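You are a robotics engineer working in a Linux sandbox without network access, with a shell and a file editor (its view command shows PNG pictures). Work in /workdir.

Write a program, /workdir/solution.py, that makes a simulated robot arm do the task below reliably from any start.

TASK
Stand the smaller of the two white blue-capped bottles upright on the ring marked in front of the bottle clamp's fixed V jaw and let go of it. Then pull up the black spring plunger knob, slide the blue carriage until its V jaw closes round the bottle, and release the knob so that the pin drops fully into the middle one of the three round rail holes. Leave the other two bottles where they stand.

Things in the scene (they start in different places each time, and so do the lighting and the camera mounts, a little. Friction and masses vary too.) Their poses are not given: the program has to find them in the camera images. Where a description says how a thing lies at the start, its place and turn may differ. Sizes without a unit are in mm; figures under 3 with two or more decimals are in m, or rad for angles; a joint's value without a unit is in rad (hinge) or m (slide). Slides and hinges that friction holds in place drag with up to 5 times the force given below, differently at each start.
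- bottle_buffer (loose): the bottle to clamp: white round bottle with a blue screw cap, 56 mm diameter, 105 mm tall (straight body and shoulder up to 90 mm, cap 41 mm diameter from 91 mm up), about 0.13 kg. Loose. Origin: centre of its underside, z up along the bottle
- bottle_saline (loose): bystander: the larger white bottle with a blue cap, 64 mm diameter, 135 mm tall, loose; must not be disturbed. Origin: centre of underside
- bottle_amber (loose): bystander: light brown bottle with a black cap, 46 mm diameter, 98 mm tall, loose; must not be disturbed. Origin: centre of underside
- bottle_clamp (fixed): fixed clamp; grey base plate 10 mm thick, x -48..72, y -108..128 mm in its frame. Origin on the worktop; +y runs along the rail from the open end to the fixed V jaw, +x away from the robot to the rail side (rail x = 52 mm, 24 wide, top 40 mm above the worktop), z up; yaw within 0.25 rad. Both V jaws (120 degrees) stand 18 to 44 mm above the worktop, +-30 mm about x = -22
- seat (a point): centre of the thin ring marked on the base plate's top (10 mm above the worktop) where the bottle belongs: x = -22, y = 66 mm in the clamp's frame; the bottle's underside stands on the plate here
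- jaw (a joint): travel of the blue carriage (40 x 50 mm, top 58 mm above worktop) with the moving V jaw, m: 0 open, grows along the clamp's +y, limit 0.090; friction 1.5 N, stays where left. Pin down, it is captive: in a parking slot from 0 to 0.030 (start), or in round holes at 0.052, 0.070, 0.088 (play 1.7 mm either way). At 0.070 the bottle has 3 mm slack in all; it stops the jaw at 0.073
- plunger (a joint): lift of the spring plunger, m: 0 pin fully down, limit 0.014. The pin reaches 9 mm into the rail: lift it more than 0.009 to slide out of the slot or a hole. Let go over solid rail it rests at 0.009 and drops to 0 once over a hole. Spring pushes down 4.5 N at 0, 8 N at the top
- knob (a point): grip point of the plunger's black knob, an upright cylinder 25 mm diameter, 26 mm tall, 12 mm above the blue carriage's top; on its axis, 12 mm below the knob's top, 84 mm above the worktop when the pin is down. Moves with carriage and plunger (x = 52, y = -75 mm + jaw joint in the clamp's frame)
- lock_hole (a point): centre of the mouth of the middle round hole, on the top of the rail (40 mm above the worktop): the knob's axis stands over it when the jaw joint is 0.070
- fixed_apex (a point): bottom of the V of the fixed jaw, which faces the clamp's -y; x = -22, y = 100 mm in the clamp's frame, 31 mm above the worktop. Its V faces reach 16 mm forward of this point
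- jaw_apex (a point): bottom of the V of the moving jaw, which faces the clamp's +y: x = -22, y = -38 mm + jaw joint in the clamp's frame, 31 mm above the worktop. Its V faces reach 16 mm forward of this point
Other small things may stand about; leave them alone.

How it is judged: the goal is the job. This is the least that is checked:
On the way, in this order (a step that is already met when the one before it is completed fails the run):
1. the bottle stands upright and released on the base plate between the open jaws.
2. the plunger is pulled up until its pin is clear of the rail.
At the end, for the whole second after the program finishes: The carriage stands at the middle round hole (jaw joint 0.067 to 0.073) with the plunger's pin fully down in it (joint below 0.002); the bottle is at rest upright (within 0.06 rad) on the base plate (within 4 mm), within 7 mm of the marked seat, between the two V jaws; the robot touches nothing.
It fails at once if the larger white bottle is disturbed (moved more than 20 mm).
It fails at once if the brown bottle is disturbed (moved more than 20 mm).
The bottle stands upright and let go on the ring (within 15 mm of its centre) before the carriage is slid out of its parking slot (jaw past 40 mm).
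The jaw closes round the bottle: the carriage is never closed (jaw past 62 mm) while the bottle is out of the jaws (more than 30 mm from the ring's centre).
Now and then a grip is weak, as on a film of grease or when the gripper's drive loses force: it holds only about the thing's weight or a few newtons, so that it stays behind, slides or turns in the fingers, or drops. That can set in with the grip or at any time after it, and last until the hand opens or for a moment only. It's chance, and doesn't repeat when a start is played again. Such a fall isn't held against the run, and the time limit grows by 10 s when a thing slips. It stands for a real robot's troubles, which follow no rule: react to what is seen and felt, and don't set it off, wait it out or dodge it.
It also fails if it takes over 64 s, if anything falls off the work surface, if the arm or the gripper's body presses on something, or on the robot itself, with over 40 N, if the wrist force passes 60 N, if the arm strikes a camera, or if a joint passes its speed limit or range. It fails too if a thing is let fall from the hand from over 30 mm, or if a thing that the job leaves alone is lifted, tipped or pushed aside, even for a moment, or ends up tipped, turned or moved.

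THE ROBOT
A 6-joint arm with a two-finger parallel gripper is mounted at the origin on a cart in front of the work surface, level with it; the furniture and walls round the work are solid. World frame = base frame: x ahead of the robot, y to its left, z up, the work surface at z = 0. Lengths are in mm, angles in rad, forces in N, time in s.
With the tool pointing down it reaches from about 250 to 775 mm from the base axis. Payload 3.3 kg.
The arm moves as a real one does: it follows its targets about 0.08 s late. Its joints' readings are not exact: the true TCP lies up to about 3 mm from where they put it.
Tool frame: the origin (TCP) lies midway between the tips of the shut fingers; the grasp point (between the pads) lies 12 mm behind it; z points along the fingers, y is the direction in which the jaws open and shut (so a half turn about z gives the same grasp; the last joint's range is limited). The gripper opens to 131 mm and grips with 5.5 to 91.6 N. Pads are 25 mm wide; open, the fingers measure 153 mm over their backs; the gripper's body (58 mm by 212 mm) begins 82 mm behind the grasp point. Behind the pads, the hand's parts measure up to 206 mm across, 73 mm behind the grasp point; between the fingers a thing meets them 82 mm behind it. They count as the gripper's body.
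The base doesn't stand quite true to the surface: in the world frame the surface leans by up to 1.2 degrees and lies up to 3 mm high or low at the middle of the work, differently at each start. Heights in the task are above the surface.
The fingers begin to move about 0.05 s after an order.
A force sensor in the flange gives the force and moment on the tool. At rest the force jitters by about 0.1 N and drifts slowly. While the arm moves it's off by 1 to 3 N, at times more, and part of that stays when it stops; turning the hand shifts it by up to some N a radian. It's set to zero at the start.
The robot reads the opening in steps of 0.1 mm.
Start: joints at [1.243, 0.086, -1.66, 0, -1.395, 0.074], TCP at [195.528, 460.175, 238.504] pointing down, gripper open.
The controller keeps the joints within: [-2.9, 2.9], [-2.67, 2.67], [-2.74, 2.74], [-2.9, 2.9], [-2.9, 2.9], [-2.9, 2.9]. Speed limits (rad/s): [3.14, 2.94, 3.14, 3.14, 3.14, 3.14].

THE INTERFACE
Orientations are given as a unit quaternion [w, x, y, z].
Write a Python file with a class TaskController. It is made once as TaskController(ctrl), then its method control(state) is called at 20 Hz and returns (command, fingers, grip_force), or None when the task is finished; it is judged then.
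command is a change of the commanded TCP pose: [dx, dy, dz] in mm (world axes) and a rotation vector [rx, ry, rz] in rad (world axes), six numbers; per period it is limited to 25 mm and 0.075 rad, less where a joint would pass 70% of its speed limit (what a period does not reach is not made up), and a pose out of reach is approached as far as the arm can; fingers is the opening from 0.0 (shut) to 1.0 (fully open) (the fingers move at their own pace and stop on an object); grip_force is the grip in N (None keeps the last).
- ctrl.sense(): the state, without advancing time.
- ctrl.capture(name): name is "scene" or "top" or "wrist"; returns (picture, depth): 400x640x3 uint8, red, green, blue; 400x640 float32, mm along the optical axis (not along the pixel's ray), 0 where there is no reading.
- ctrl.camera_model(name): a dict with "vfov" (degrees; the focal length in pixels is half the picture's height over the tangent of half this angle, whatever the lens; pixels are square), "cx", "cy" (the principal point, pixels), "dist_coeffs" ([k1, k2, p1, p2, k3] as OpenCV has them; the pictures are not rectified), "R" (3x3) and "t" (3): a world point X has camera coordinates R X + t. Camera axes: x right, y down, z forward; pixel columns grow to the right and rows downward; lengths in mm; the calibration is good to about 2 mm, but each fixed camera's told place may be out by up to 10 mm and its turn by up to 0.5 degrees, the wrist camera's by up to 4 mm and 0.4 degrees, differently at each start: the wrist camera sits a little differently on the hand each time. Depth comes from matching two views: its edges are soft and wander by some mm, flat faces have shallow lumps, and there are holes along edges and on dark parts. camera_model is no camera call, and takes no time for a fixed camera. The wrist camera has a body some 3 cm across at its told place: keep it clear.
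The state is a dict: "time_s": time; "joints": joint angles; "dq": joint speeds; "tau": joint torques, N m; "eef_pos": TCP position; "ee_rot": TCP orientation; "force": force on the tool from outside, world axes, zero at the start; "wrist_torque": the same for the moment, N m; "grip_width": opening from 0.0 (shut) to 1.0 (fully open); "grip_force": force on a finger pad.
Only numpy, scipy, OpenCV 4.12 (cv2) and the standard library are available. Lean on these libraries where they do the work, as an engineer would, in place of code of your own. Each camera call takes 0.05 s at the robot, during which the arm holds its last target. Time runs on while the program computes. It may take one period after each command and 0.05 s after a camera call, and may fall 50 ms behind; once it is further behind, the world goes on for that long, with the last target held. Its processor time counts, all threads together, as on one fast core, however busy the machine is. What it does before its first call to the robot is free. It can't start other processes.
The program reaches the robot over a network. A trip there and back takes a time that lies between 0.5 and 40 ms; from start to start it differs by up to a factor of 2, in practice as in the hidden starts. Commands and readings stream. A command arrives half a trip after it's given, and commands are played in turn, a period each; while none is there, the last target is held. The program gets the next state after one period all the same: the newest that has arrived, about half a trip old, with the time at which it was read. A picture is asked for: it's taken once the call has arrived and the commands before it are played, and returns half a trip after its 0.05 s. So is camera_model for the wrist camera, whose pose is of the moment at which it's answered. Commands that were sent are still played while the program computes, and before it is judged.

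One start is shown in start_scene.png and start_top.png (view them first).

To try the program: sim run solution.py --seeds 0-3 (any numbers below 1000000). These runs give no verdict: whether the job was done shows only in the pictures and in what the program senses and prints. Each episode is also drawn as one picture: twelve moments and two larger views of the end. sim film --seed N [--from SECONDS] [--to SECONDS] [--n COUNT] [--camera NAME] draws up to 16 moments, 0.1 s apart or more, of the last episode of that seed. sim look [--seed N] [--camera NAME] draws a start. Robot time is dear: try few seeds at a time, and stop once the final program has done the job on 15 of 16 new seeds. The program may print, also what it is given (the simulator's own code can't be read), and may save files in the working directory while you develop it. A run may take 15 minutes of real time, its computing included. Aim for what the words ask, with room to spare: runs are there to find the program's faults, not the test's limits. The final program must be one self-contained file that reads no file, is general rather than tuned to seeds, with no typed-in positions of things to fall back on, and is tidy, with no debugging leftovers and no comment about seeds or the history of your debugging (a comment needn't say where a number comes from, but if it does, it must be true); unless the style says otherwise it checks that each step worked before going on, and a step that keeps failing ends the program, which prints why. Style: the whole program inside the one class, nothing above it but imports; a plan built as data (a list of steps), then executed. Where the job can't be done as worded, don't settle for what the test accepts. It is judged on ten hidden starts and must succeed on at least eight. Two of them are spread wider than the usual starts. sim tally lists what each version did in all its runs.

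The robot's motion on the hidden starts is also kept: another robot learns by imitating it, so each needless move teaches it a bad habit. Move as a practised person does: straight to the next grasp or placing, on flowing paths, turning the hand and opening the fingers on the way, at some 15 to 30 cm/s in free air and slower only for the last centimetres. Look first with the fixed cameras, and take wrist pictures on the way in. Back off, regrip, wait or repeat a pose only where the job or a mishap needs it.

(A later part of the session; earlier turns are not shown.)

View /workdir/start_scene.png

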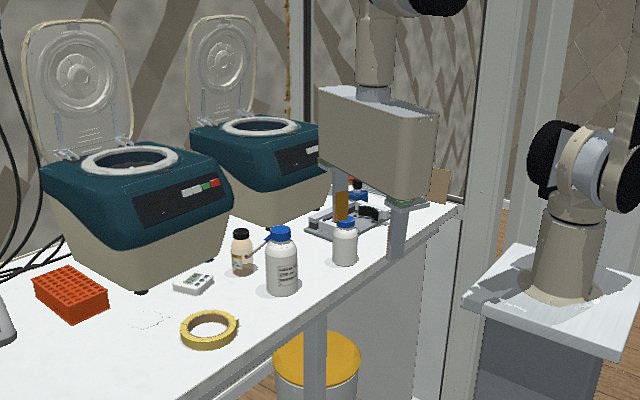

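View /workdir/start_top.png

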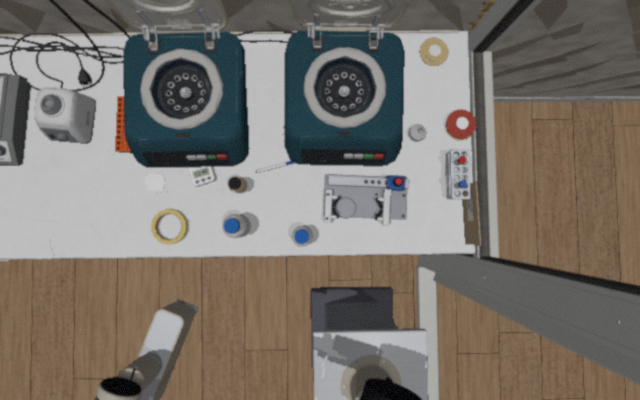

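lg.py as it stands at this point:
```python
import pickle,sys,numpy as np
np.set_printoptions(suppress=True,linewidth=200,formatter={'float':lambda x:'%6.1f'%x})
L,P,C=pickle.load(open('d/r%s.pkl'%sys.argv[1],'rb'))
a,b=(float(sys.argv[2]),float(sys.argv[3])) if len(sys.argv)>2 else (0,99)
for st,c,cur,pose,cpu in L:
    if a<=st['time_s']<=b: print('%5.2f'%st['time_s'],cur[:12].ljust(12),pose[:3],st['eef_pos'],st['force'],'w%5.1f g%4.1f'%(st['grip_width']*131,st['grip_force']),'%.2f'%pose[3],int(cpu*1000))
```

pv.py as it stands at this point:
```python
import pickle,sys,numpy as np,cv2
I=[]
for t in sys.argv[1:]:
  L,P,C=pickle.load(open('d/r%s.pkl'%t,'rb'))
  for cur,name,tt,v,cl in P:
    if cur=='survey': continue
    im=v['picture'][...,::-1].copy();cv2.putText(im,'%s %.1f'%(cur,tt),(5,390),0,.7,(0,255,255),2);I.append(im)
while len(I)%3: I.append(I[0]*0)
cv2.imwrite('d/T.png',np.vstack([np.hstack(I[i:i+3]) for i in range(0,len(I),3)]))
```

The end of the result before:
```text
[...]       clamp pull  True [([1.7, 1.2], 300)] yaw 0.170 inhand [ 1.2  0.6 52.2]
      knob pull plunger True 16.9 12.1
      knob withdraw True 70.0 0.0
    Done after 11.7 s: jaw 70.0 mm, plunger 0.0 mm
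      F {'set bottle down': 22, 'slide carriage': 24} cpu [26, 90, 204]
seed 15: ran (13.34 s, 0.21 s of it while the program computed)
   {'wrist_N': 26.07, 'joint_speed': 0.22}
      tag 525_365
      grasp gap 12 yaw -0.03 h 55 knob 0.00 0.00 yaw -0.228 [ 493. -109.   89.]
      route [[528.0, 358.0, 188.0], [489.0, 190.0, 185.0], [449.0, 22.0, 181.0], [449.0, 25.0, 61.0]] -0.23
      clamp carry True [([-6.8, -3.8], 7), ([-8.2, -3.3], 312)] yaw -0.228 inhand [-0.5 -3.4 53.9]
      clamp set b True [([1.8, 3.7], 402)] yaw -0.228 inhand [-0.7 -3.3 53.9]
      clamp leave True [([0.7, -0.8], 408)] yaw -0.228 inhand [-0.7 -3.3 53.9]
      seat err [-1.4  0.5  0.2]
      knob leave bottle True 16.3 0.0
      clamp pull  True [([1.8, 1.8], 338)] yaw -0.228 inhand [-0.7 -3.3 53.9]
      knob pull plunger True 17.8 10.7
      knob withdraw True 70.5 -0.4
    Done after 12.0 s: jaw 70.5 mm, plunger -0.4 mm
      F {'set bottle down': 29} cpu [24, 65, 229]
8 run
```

```bash
cd /workdir; python3 lg.py 512_316 5.5 10.9 | cut -c1-125;  python3 pv.py 583_187 525_365
```

View /workdir/d/T.png

```bash
cd /workdir; ls -t pics | head -9; cp pics/$(ls -t pics | grep _9.png | head -1) d/F.png
```

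View /workdir/d/F.png

```text
 5.52 set bottle d [ 421.7    8.9   91.3] [ 420.2    6.6  106.7] [  -1.0    2.8   -0.6] w 54.6 g16.0 0.13 0
 5.57 set bottle d [ 421.7    9.3   86.0] [ 421.6    6.8  102.2] [  -1.5    3.5   -0.6] w 54.6 g16.0 0.13 0
 5.62 set bottle d [ 421.6    9.7   81.0] [ 422.0    7.1   96.9] [  -1.3    2.7   -1.0] w 54.6 g16.0 0.13 0
 5.67 set bottle d [ 421.5   10.0   77.6] [ 422.0    7.7   91.2] [  -2.1    2.4   -2.4] w 54.6 g16.0 0.13 0
 5.72 set bottle d [ 421.5   10.1   75.4] [ 421.3    8.2   85.4] [  -1.4    3.4   -2.3] w 54.6 g16.0 0.13 0
 5.77 set bottle d [ 421.4   10.2   73.2] [ 420.2    8.8   80.3] [  -1.5    3.4   -2.7] w 54.6 g16.0 0.13 0
 5.82 set bottle d [ 421.4   10.3   71.0] [ 419.4    9.4   76.5] [  -1.4    3.9   -2.4] w 54.6 g16.0 0.13 0
 5.87 set bottle d [ 421.4   10.3   69.3] [ 419.4    9.9   74.2] [  -2.1    3.4   -1.6] w 54.6 g16.0 0.13 0
 5.92 set bottle d [ 421.3   10.3   68.2] [ 420.3   10.4   72.6] [  -1.8    3.2   -0.8] w 54.6 g16.0 0.13 0
 5.97 set bottle d [ 421.3   10.3   67.4] [ 421.3   10.6   71.2] [  -1.1    2.7   -1.2] w 54.6 g16.0 0.13 0
 6.02 set bottle d [ 421.3   10.3   66.5] [ 421.9   10.8   69.8] [  -1.0    3.1   -1.1] w 54.6 g16.0 0.13 0
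 6.07 set bottle d [ 421.3   10.3   65.6] [ 422.0   10.8   68.7] [  -1.9    2.8   -1.6] w 54.6 g16.0 0.13 0
 6.12 set bottle d [ 421.3   10.3   64.8] [ 421.8   10.7   67.7] [  -1.1    3.0   -1.3] w 54.6 g16.0 0.13 0
 6.17 set bottle d [ 421.3   10.3   63.9] [ 421.6   10.7   66.9] [  -1.0    3.3   -1.3] w 54.6 g16.0 0.13 0
 6.22 set bottle d [ 421.3   10.3   63.0] [ 421.4   10.7   66.1] [  -1.9    3.3   -1.3] w 54.6 g16.0 0.13 0
 6.27 set bottle d [ 421.3   10.3   62.1] [ 421.3   10.7   65.3] [  -1.8    3.4   -1.1] w 54.6 g16.0 0.13 0
 6.32 set bottle d [ 421.3   10.7   65.1] [ 421.3   10.7   65.1] [  -5.3    6.8   27.7] w 54.6 g16.0 0.13 0
 6.37 set bottle d [ 421.3   10.7   65.1] [ 421.4   10.7   65.0] [  -8.0    7.3   32.2] w 54.6 g16.1 0.13 0
 6.42 set bottle d [ 421.3   10.7   65.1] [ 421.3   10.7   64.7] [  -3.1    2.5   -4.0] w 56.2 g 0.0 0.13 0
 6.47 set bottle d [ 421.3   10.7   65.1] [ 421.4   10.7   64.7] [  -1.8    3.5   -0.3] w 64.0 g 0.0 0.13 0
 6.52 leave bottle [ 421.4   10.7   66.4] [ 421.5   10.8   64.8] [  -0.6    3.1    0.6] w 72.0 g 0.0 0.13 0
 6.57 leave bottle [ 421.4   10.7   68.9] [ 421.4   10.8   64.8] [  -0.6    3.2    0.5] w 75.0 g 0.0 0.13 0
 6.62 leave bottle [ 421.4   10.7   73.7] [ 421.4   10.8   64.7] [  -1.1    3.5    0.2] w 76.0 g 0.0 0.13 0
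 6.67 leave bottle [ 421.5   10.8   80.4] [ 420.7   10.7   64.8] [  -0.5    3.3   -0.3] w 76.4 g 0.0 0.13 0
 6.72 leave bottle [ 421.6   10.8   89.0] [ 418.8   10.4   66.2] [  -0.8    2.9   -1.8] w 76.5 g 0.0 0.13 0
 6.77 leave bottle [ 421.7   10.9   99.5] [ 417.6   10.3   70.4] [  -2.2    3.8   -2.0] w 76.6 g 0.0 0.13 0
 6.82 leave bottle [ 421.8   10.9  112.0] [ 418.0   10.3   77.8] [  -2.2    3.1   -1.5] w 76.6 g 0.0 0.13 0
 6.87 leave bottle [ 421.9   11.0  125.6] [ 419.4   10.5   87.4] [  -1.9    2.6   -0.8] w 76.6 g 0.0 0.13 0
 6.92 leave bottle [ 422.1   11.1  137.7] [ 421.0   10.6   98.5] [  -1.7    3.9   -0.3] w 76.6 g 0.0 0.13 0
 6.97 grasp knob   [ 422.8   10.3  143.8] [ 422.0   10.7  110.9] [  -1.8    2.9   -0.0] w 76.6 g 0.0 0.13 24
 7.09 grasp knob   [ 425.1    7.6  148.2] [ 426.0   11.4  138.1] [  -0.9    4.1    3.2] w 76.6 g 0.0 0.13 0
 7.14 grasp knob   [ 429.4    2.5  150.9] [ 426.4   11.5  141.1] [  -0.6    3.8    0.3] w 74.9 g 0.0 0.13 0
 7.19 grasp knob   [ 435.2   -4.5  151.7] [ 425.1   11.0  143.6] [  -2.7    4.6   -1.6] w 67.2 g 0.0 0.13 0
 7.24 grasp knob   [ 442.3  -13.0  150.8] [ 426.5    8.8  147.5] [  -3.6    4.4   -1.2] w 56.9 g 0.0 0.13 0
 7.29 grasp knob   [ 450.7  -23.0  149.2] [ 431.4    4.1  151.6] [  -1.8    5.0   -0.5] w 50.5 g 0.0 0.13 0
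 7.34 grasp knob   [ 459.5  -33.6  147.4] [ 438.2   -2.8  153.9] [  -1.3    4.6    0.1] w 48.2 g 0.0 0.13 0
 7.39 grasp knob   [ 468.4  -44.3  145.7] [ 444.9  -11.6  153.8] [  -3.2    4.0   -0.4] w 47.4 g 0.0 0.13 0
 7.44 grasp knob   [ 477.3  -54.9  144.0] [ 451.4  -21.8  151.9] [  -3.7    3.9    0.0] w 47.2 g 0.0 0.13 0
 7.49 grasp knob   [ 486.1  -65.6  142.3] [ 458.9  -32.7  149.1] [  -2.4    4.4    3.0] w 47.1 g 0.0 0.13 0
 7.54 grasp knob   [ 494.4  -75.5  140.1] [ 467.1  -43.5  146.1] [  -0.6    3.6    1.3] w 47.1 g 0.0 0.13 0
 7.59 grasp knob   [ 501.1  -83.6  136.5] [ 475.6  -54.2  143.5] [  -1.2    3.2    1.1] w 47.1 g 0.0 0.13 0
 7.64 grasp knob   [ 505.8  -89.4  131.4] [ 484.3  -64.5  141.3] [  -2.1    4.0   -0.4] w 47.1 g 0.0 0.13 0
 7.69 grasp knob   [ 508.6  -92.8  125.2] [ 492.8  -74.2  139.0] [  -1.2    2.0    0.6] w 47.1 g 0.0 0.13 0
 7.74 grasp knob   [ 509.7  -94.2  117.7] [ 500.2  -82.3  135.7] [   0.3    2.7    1.9] w 47.1 g 0.0 0.13 0
 7.79 grasp knob   [ 509.6  -94.2  110.1] [ 505.6  -88.3  130.9] [   0.5    3.2    1.7] w 47.1 g 0.0 0.13 0
 7.84 grasp knob   [ 509.5  -94.3  102.6] [ 508.6  -91.8  124.7] [  -1.7    3.1    0.7] w 47.1 g 0.0 0.13 0
 7.89 grasp knob   [ 509.5  -94.3   95.7] [ 510.8  -93.4  118.2] [  -0.4    2.8   -0.1] w 47.1 g 0.0 0.13 0
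 7.94 grasp knob   [ 509.4  -94.3   90.2] [ 511.6  -93.8  111.4] [  -1.0    2.2   -0.4] w 47.1 g 0.0 0.13 0
 7.99 grasp knob   [ 509.3  -94.4   84.7] [ 511.0  -93.7  104.1] [  -0.7    3.5    0.6] w 47.1 g 0.0 0.13 0
 8.04 grasp knob   [ 509.3  -94.4   79.8] [ 509.7  -93.5   97.1] [  -1.3    3.7   -0.9] w 47.1 g 0.0 0.13 0
 8.09 grasp knob   [ 509.3  -94.4   77.0] [ 508.5  -93.4   90.9] [  -1.9    4.4   -0.3] w 47.1 g 0.0 0.13 0
 8.14 grasp knob   [ 509.3  -94.4   75.8] [ 508.0  -93.6   85.3] [  -2.4    3.6   -0.4] w 47.1 g 0.0 0.13 0
 8.19 grasp knob   [ 509.3  -94.4   75.8] [ 507.9  -93.9   80.7] [  -2.5    2.5   -0.3] w 47.1 g 0.0 0.13 0
 8.24 grasp knob   [ 509.3  -94.4   75.8] [ 507.9  -94.2   77.5] [  -1.6    3.4   -0.6] w 47.1 g 0.0 0.13 0
 8.29 grasp knob   [ 509.3  -94.4   75.8] [ 508.0  -94.5   76.0] [  -1.2    3.2   -0.3] w 45.3 g 0.0 0.13 0
 8.34 grasp knob   [ 509.3  -94.4   75.8] [ 508.1  -94.8   75.6] [  -1.2    3.3   -0.2] w 37.5 g 0.0 0.13 0
 8.39 grasp knob   [ 509.3  -94.4   75.8] [ 508.1  -94.9   75.6] [  -1.5    3.3    0.2] w 27.2 g 0.1 0.13 0
 8.44 pull plunger [ 508.1  -94.9   76.7] [ 508.1  -94.9   75.6] [  -1.0    6.9    0.3] w 24.4 g20.0 0.13 0
 8.49 pull plunger [ 508.1  -94.9   78.8] [ 508.1  -94.9   75.6] [  -1.4    6.4    0.5] w 24.4 g20.0 0.13 0
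 8.54 pull plunger [ 508.2  -94.9   81.6] [ 508.1  -94.9   75.6] [  -1.5    6.5    0.2] w 24.4 g20.0 0.13 0
 8.59 pull plunger [ 508.2  -94.9   84.3] [ 508.1  -94.9   75.6] [  -1.5    6.4   -0.7] w 24.4 g20.0 0.13 0
 8.64 pull plunger [ 508.2  -94.9   86.4] [ 508.0  -94.9   76.1] [   2.1    5.7   -6.0] w 24.4 g20.0 0.13 0
 8.69 pull plunger [ 508.2  -94.9   87.5] [ 507.9  -94.9   78.0] [   4.8    5.5   -7.3] w 24.4 g20.0 0.13 0
 8.74 pull plunger [ 508.2  -94.9   87.5] [ 508.0  -94.9   81.3] [   2.4    7.1   -7.3] w 24.4 g20.0 0.13 0
 8.79 pull plunger [ 508.2  -94.9   87.5] [ 508.1  -94.9   84.4] [   1.5    7.0   -7.4] w 24.4 g20.0 0.13 0
 8.84 slide carria [ 508.0  -93.9   87.5] [ 508.1  -94.9   86.6] [   1.3    7.2   -8.7] w 24.4 g20.0 0.13 17
 8.97 slide carria [ 507.7  -91.3   87.6] [ 508.1  -94.9   88.1] [   1.7    7.5   -8.9] w 24.4 g20.0 0.13 0
 9.02 slide carria [ 507.3  -88.6   87.6] [ 508.1  -94.9   88.2] [   2.2    7.1   -9.1] w 24.4 g20.0 0.13 0
 9.07 slide carria [ 507.0  -85.9   87.6] [ 508.1  -94.8   88.6] [   1.1    4.4   -9.3] w 24.4 g20.0 0.13 0
 9.12 slide carria [ 506.6  -83.2   87.6] [ 508.2  -94.2   89.5] [  -2.6   -3.4   -9.4] w 24.4 g20.0 0.13 0
 9.17 slide carria [ 506.3  -80.5   87.6] [ 507.9  -92.5   89.9] [  -1.1   -3.5  -25.0] w 24.4 g20.0 0.13 0
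 9.22 slide carria [ 505.9  -77.8   87.6] [ 507.4  -89.6   89.7] [   1.6   -2.4  -13.5] w 24.4 g20.0 0.13 0
 9.27 slide carria [ 505.6  -75.1   87.6] [ 507.0  -86.3   89.7] [  -0.0   -1.6  -14.0] w 24.4 g20.0 0.13 0
 9.32 slide carria [ 505.2  -72.4   87.6] [ 506.4  -83.0   89.7] [   1.7   -2.1   -9.8] w 24.4 g20.0 0.13 0
 9.37 slide carria [ 504.9  -69.7   87.6] [ 506.0  -79.9   89.7] [   0.6   -1.8   -9.3] w 24.4 g20.0 0.13 0
 9.42 slide carria [ 504.5  -66.9   87.6] [ 505.7  -77.3   89.6] [  -0.6   -2.2   -9.3] w 24.4 g20.0 0.13 0
 9.47 slide carria [ 504.2  -64.2   87.6] [ 505.3  -74.7   89.4] [  -1.3   -2.7   -9.3] w 24.4 g20.0 0.13 0
 9.52 slide carria [ 503.8  -61.5   87.6] [ 504.9  -71.8   89.0] [  -1.9   -1.9   -8.5] w 24.4 g20.0 0.13 0
 9.57 slide carria [ 503.5  -58.8   87.6] [ 504.4  -68.8   88.6] [  -1.0   -1.9   -8.0] w 24.4 g20.0 0.13 0
 9.62 slide carria [ 503.1  -56.1   87.6] [ 504.1  -66.0   88.3] [  -0.8   -2.5   -7.9] w 24.4 g20.0 0.13 0
 9.67 slide carria [ 502.8  -53.4   87.6] [ 503.7  -63.4   88.1] [  -1.4   -3.4   -7.9] w 24.4 g20.0 0.13 0
 9.72 slide carria [ 502.5  -51.2   87.6] [ 503.3  -60.6   88.0] [  -2.0   -3.0   -7.1] w 24.4 g20.0 0.13 0
 9.77 slide carria [ 502.4  -49.9   87.6] [ 502.9  -57.7   87.9] [  -1.0   -2.4   -7.5] w 24.4 g20.0 0.13 0
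 9.82 slide carria [ 502.4  -49.9   87.6] [ 502.5  -54.9   87.8] [  -1.6   -2.4   -7.9] w 24.4 g20.0 0.13 0
 9.87 slide carria [ 502.4  -49.9   87.6] [ 502.1  -52.6   87.7] [  -2.1   -1.9   -7.9] w 24.4 g20.0 0.13 0
 9.92 slide carria [ 502.4  -49.9   87.6] [ 501.9  -51.2   87.7] [  -1.8   -1.3   -8.3] w 24.4 g20.0 0.13 0
 9.97 slide carria [ 502.4  -49.9   87.6] [ 501.9  -50.7   87.7] [  -2.5   -2.1   -8.0] w 24.4 g20.0 0.13 0
10.02 seat pin     [ 502.3  -49.9   87.0] [ 501.8  -50.5   87.5] [  -2.5   -2.2   -8.0] w 24.4 g20.0 0.13 0
10.07 seat pin     [ 502.3  -49.9   86.4] [ 501.8  -50.4   87.5] [  -2.6   -2.1   -7.9] w 24.4 g20.0 0.13 0
10.12 seat pin     [ 502.3  -49.9   85.2] [ 501.8  -50.4   87.5] [  -3.2   -2.2   -8.0] w 24.4 g20.0 0.13 0
10.17 seat pin     [ 502.3  -49.9   83.9] [ 501.8  -50.3   87.3] [  -3.5   -2.1   -7.8] w 24.4 g20.0 0.13 0
10.22 seat pin     [ 502.3  -49.9   82.7] [ 501.9  -50.3   86.9] [  -3.9   -2.6   -7.7] w 24.4 g20.0 0.13 0
10.27 seat pin     [ 502.3  -49.9   81.5] [ 501.9  -50.2   86.5] [  -4.4   -2.3   -7.4] w 24.4 g20.0 0.13 0
10.32 seat pin     [ 502.3  -49.9   80.3] [ 501.9  -50.2   85.9] [  -4.7   -2.6   -7.6] w 24.4 g20.0 0.13 0
10.37 seat pin     [ 502.3  -49.9   79.1] [ 501.9  -50.2   85.1] [  -5.1   -2.7   -7.1] w 24.4 g20.0 0.13 0
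10.42 seat pin     [ 502.3  -49.9   78.5] [ 501.9  -50.2   84.0] [  -5.6   -2.0   -6.9] w 24.4 g20.0 0.13 0
10.47 seat pin     [ 502.3  -49.9   77.9] [ 501.9  -50.1   82.5] [  -5.8   -2.3   -6.8] w 24.4 g20.0 0.13 0
10.52 seat pin     [ 502.3  -49.9   77.9] [ 501.9  -50.1   80.9] [  -5.5   -2.6   -6.2] w 24.4 g20.0 0.13 0
10.57 seat pin     [ 502.3  -49.9   77.9] [ 501.8  -50.0   79.7] [  -5.8   -2.3   -5.9] w 24.4 g20.0 0.13 0
10.62 seat pin     [ 502.3  -49.9   77.9] [ 502.1  -49.9   79.0] [  -1.4    4.2    0.1] w 26.2 g 0.0 0.13 0
10.67 seat pin     [ 502.3  -49.9   77.9] [ 503.2  -49.6   78.9] [  -1.0    4.0    1.0] w 33.8 g 0.0 0.13 0
10.72 withdraw     [ 502.3  -49.9   79.1] [ 503.8  -49.2   78.8] [  -1.2    3.2    0.6] w 42.2 g 0.0 0.13 0
10.77 withdraw     [ 502.3  -49.9   81.3] [ 504.1  -48.8   78.4] [  -1.2    3.1   -0.2] w 45.3 g 0.0 0.13 0
10.82 withdraw     [ 502.3  -49.9   85.6] [ 504.1  -48.3   77.9] [  -1.5    3.4   -0.3] w 46.4 g 0.0 0.13 0
10.87 withdraw     [ 502.4  -49.8   91.5] [ 503.7  -47.9   77.7] [  -1.7    3.2   -0.5] w 46.8 g 0.0 0.13 0
```

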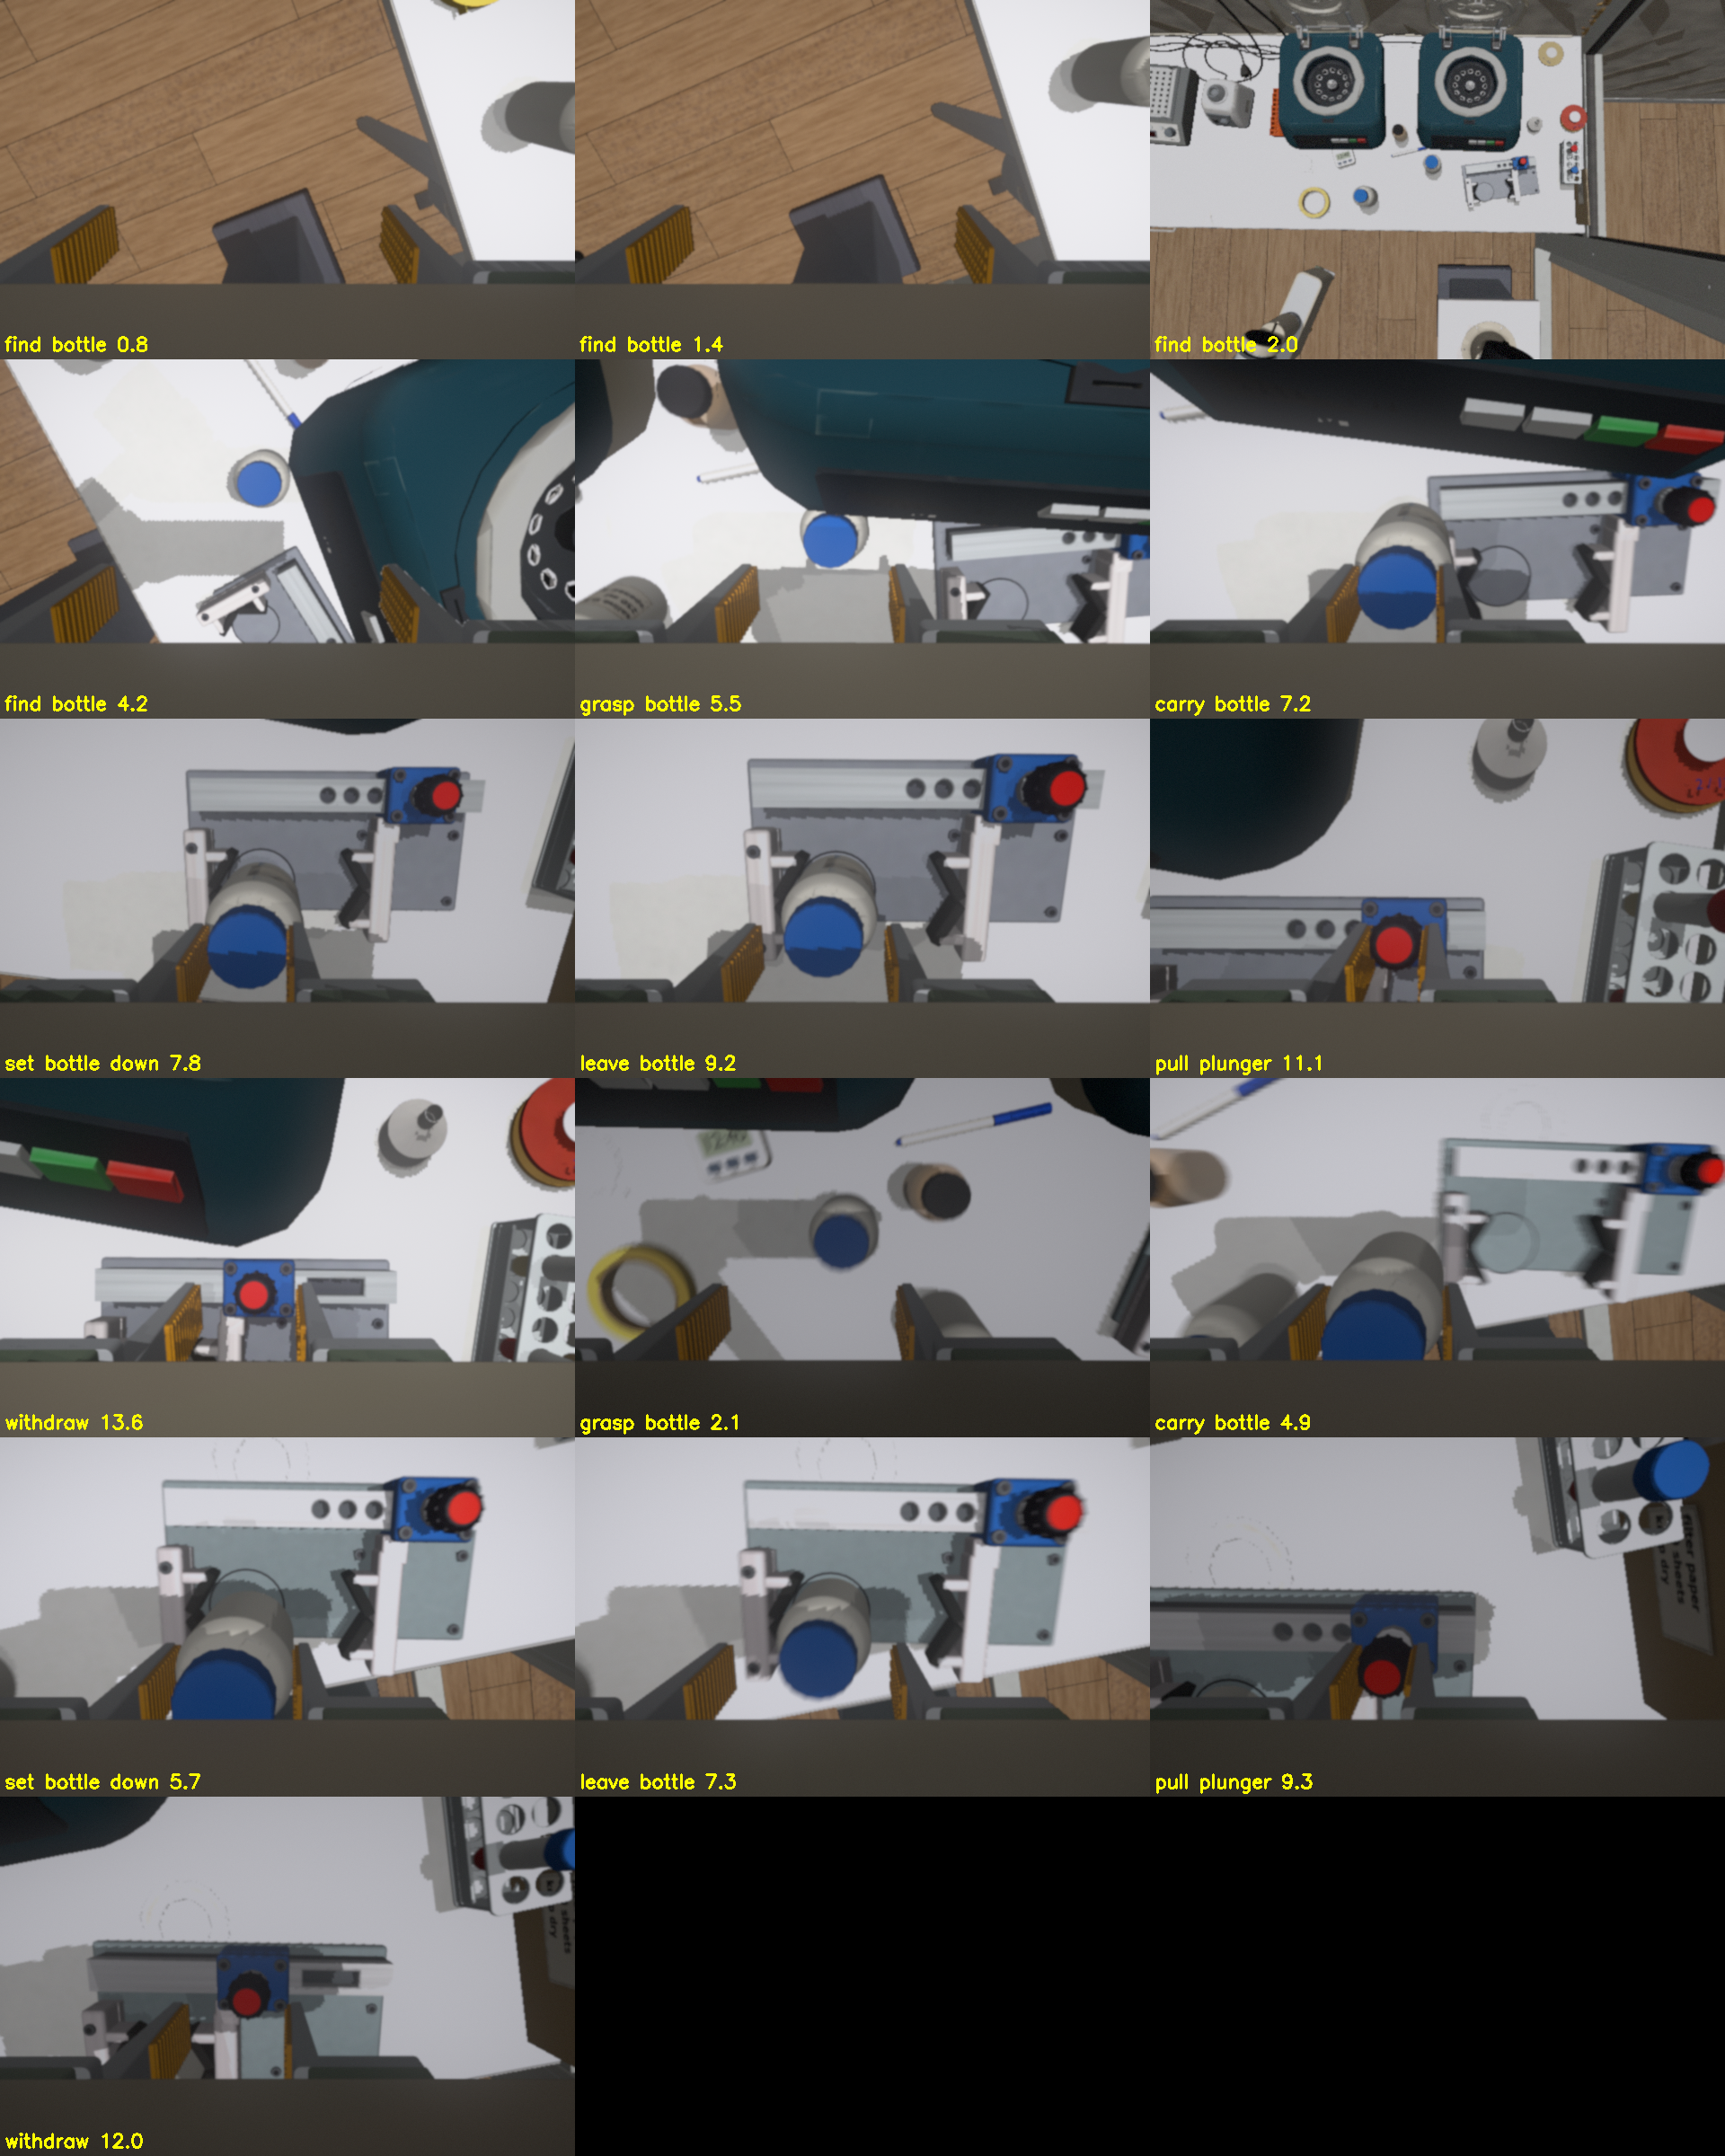

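```text
film_28_15.png
film_28_14.png
film_28_13.png
film_28_12.png
film_28_11.png
film_28_10.png
film_28_9.png
film_28_8.png
film_20_7.png
```

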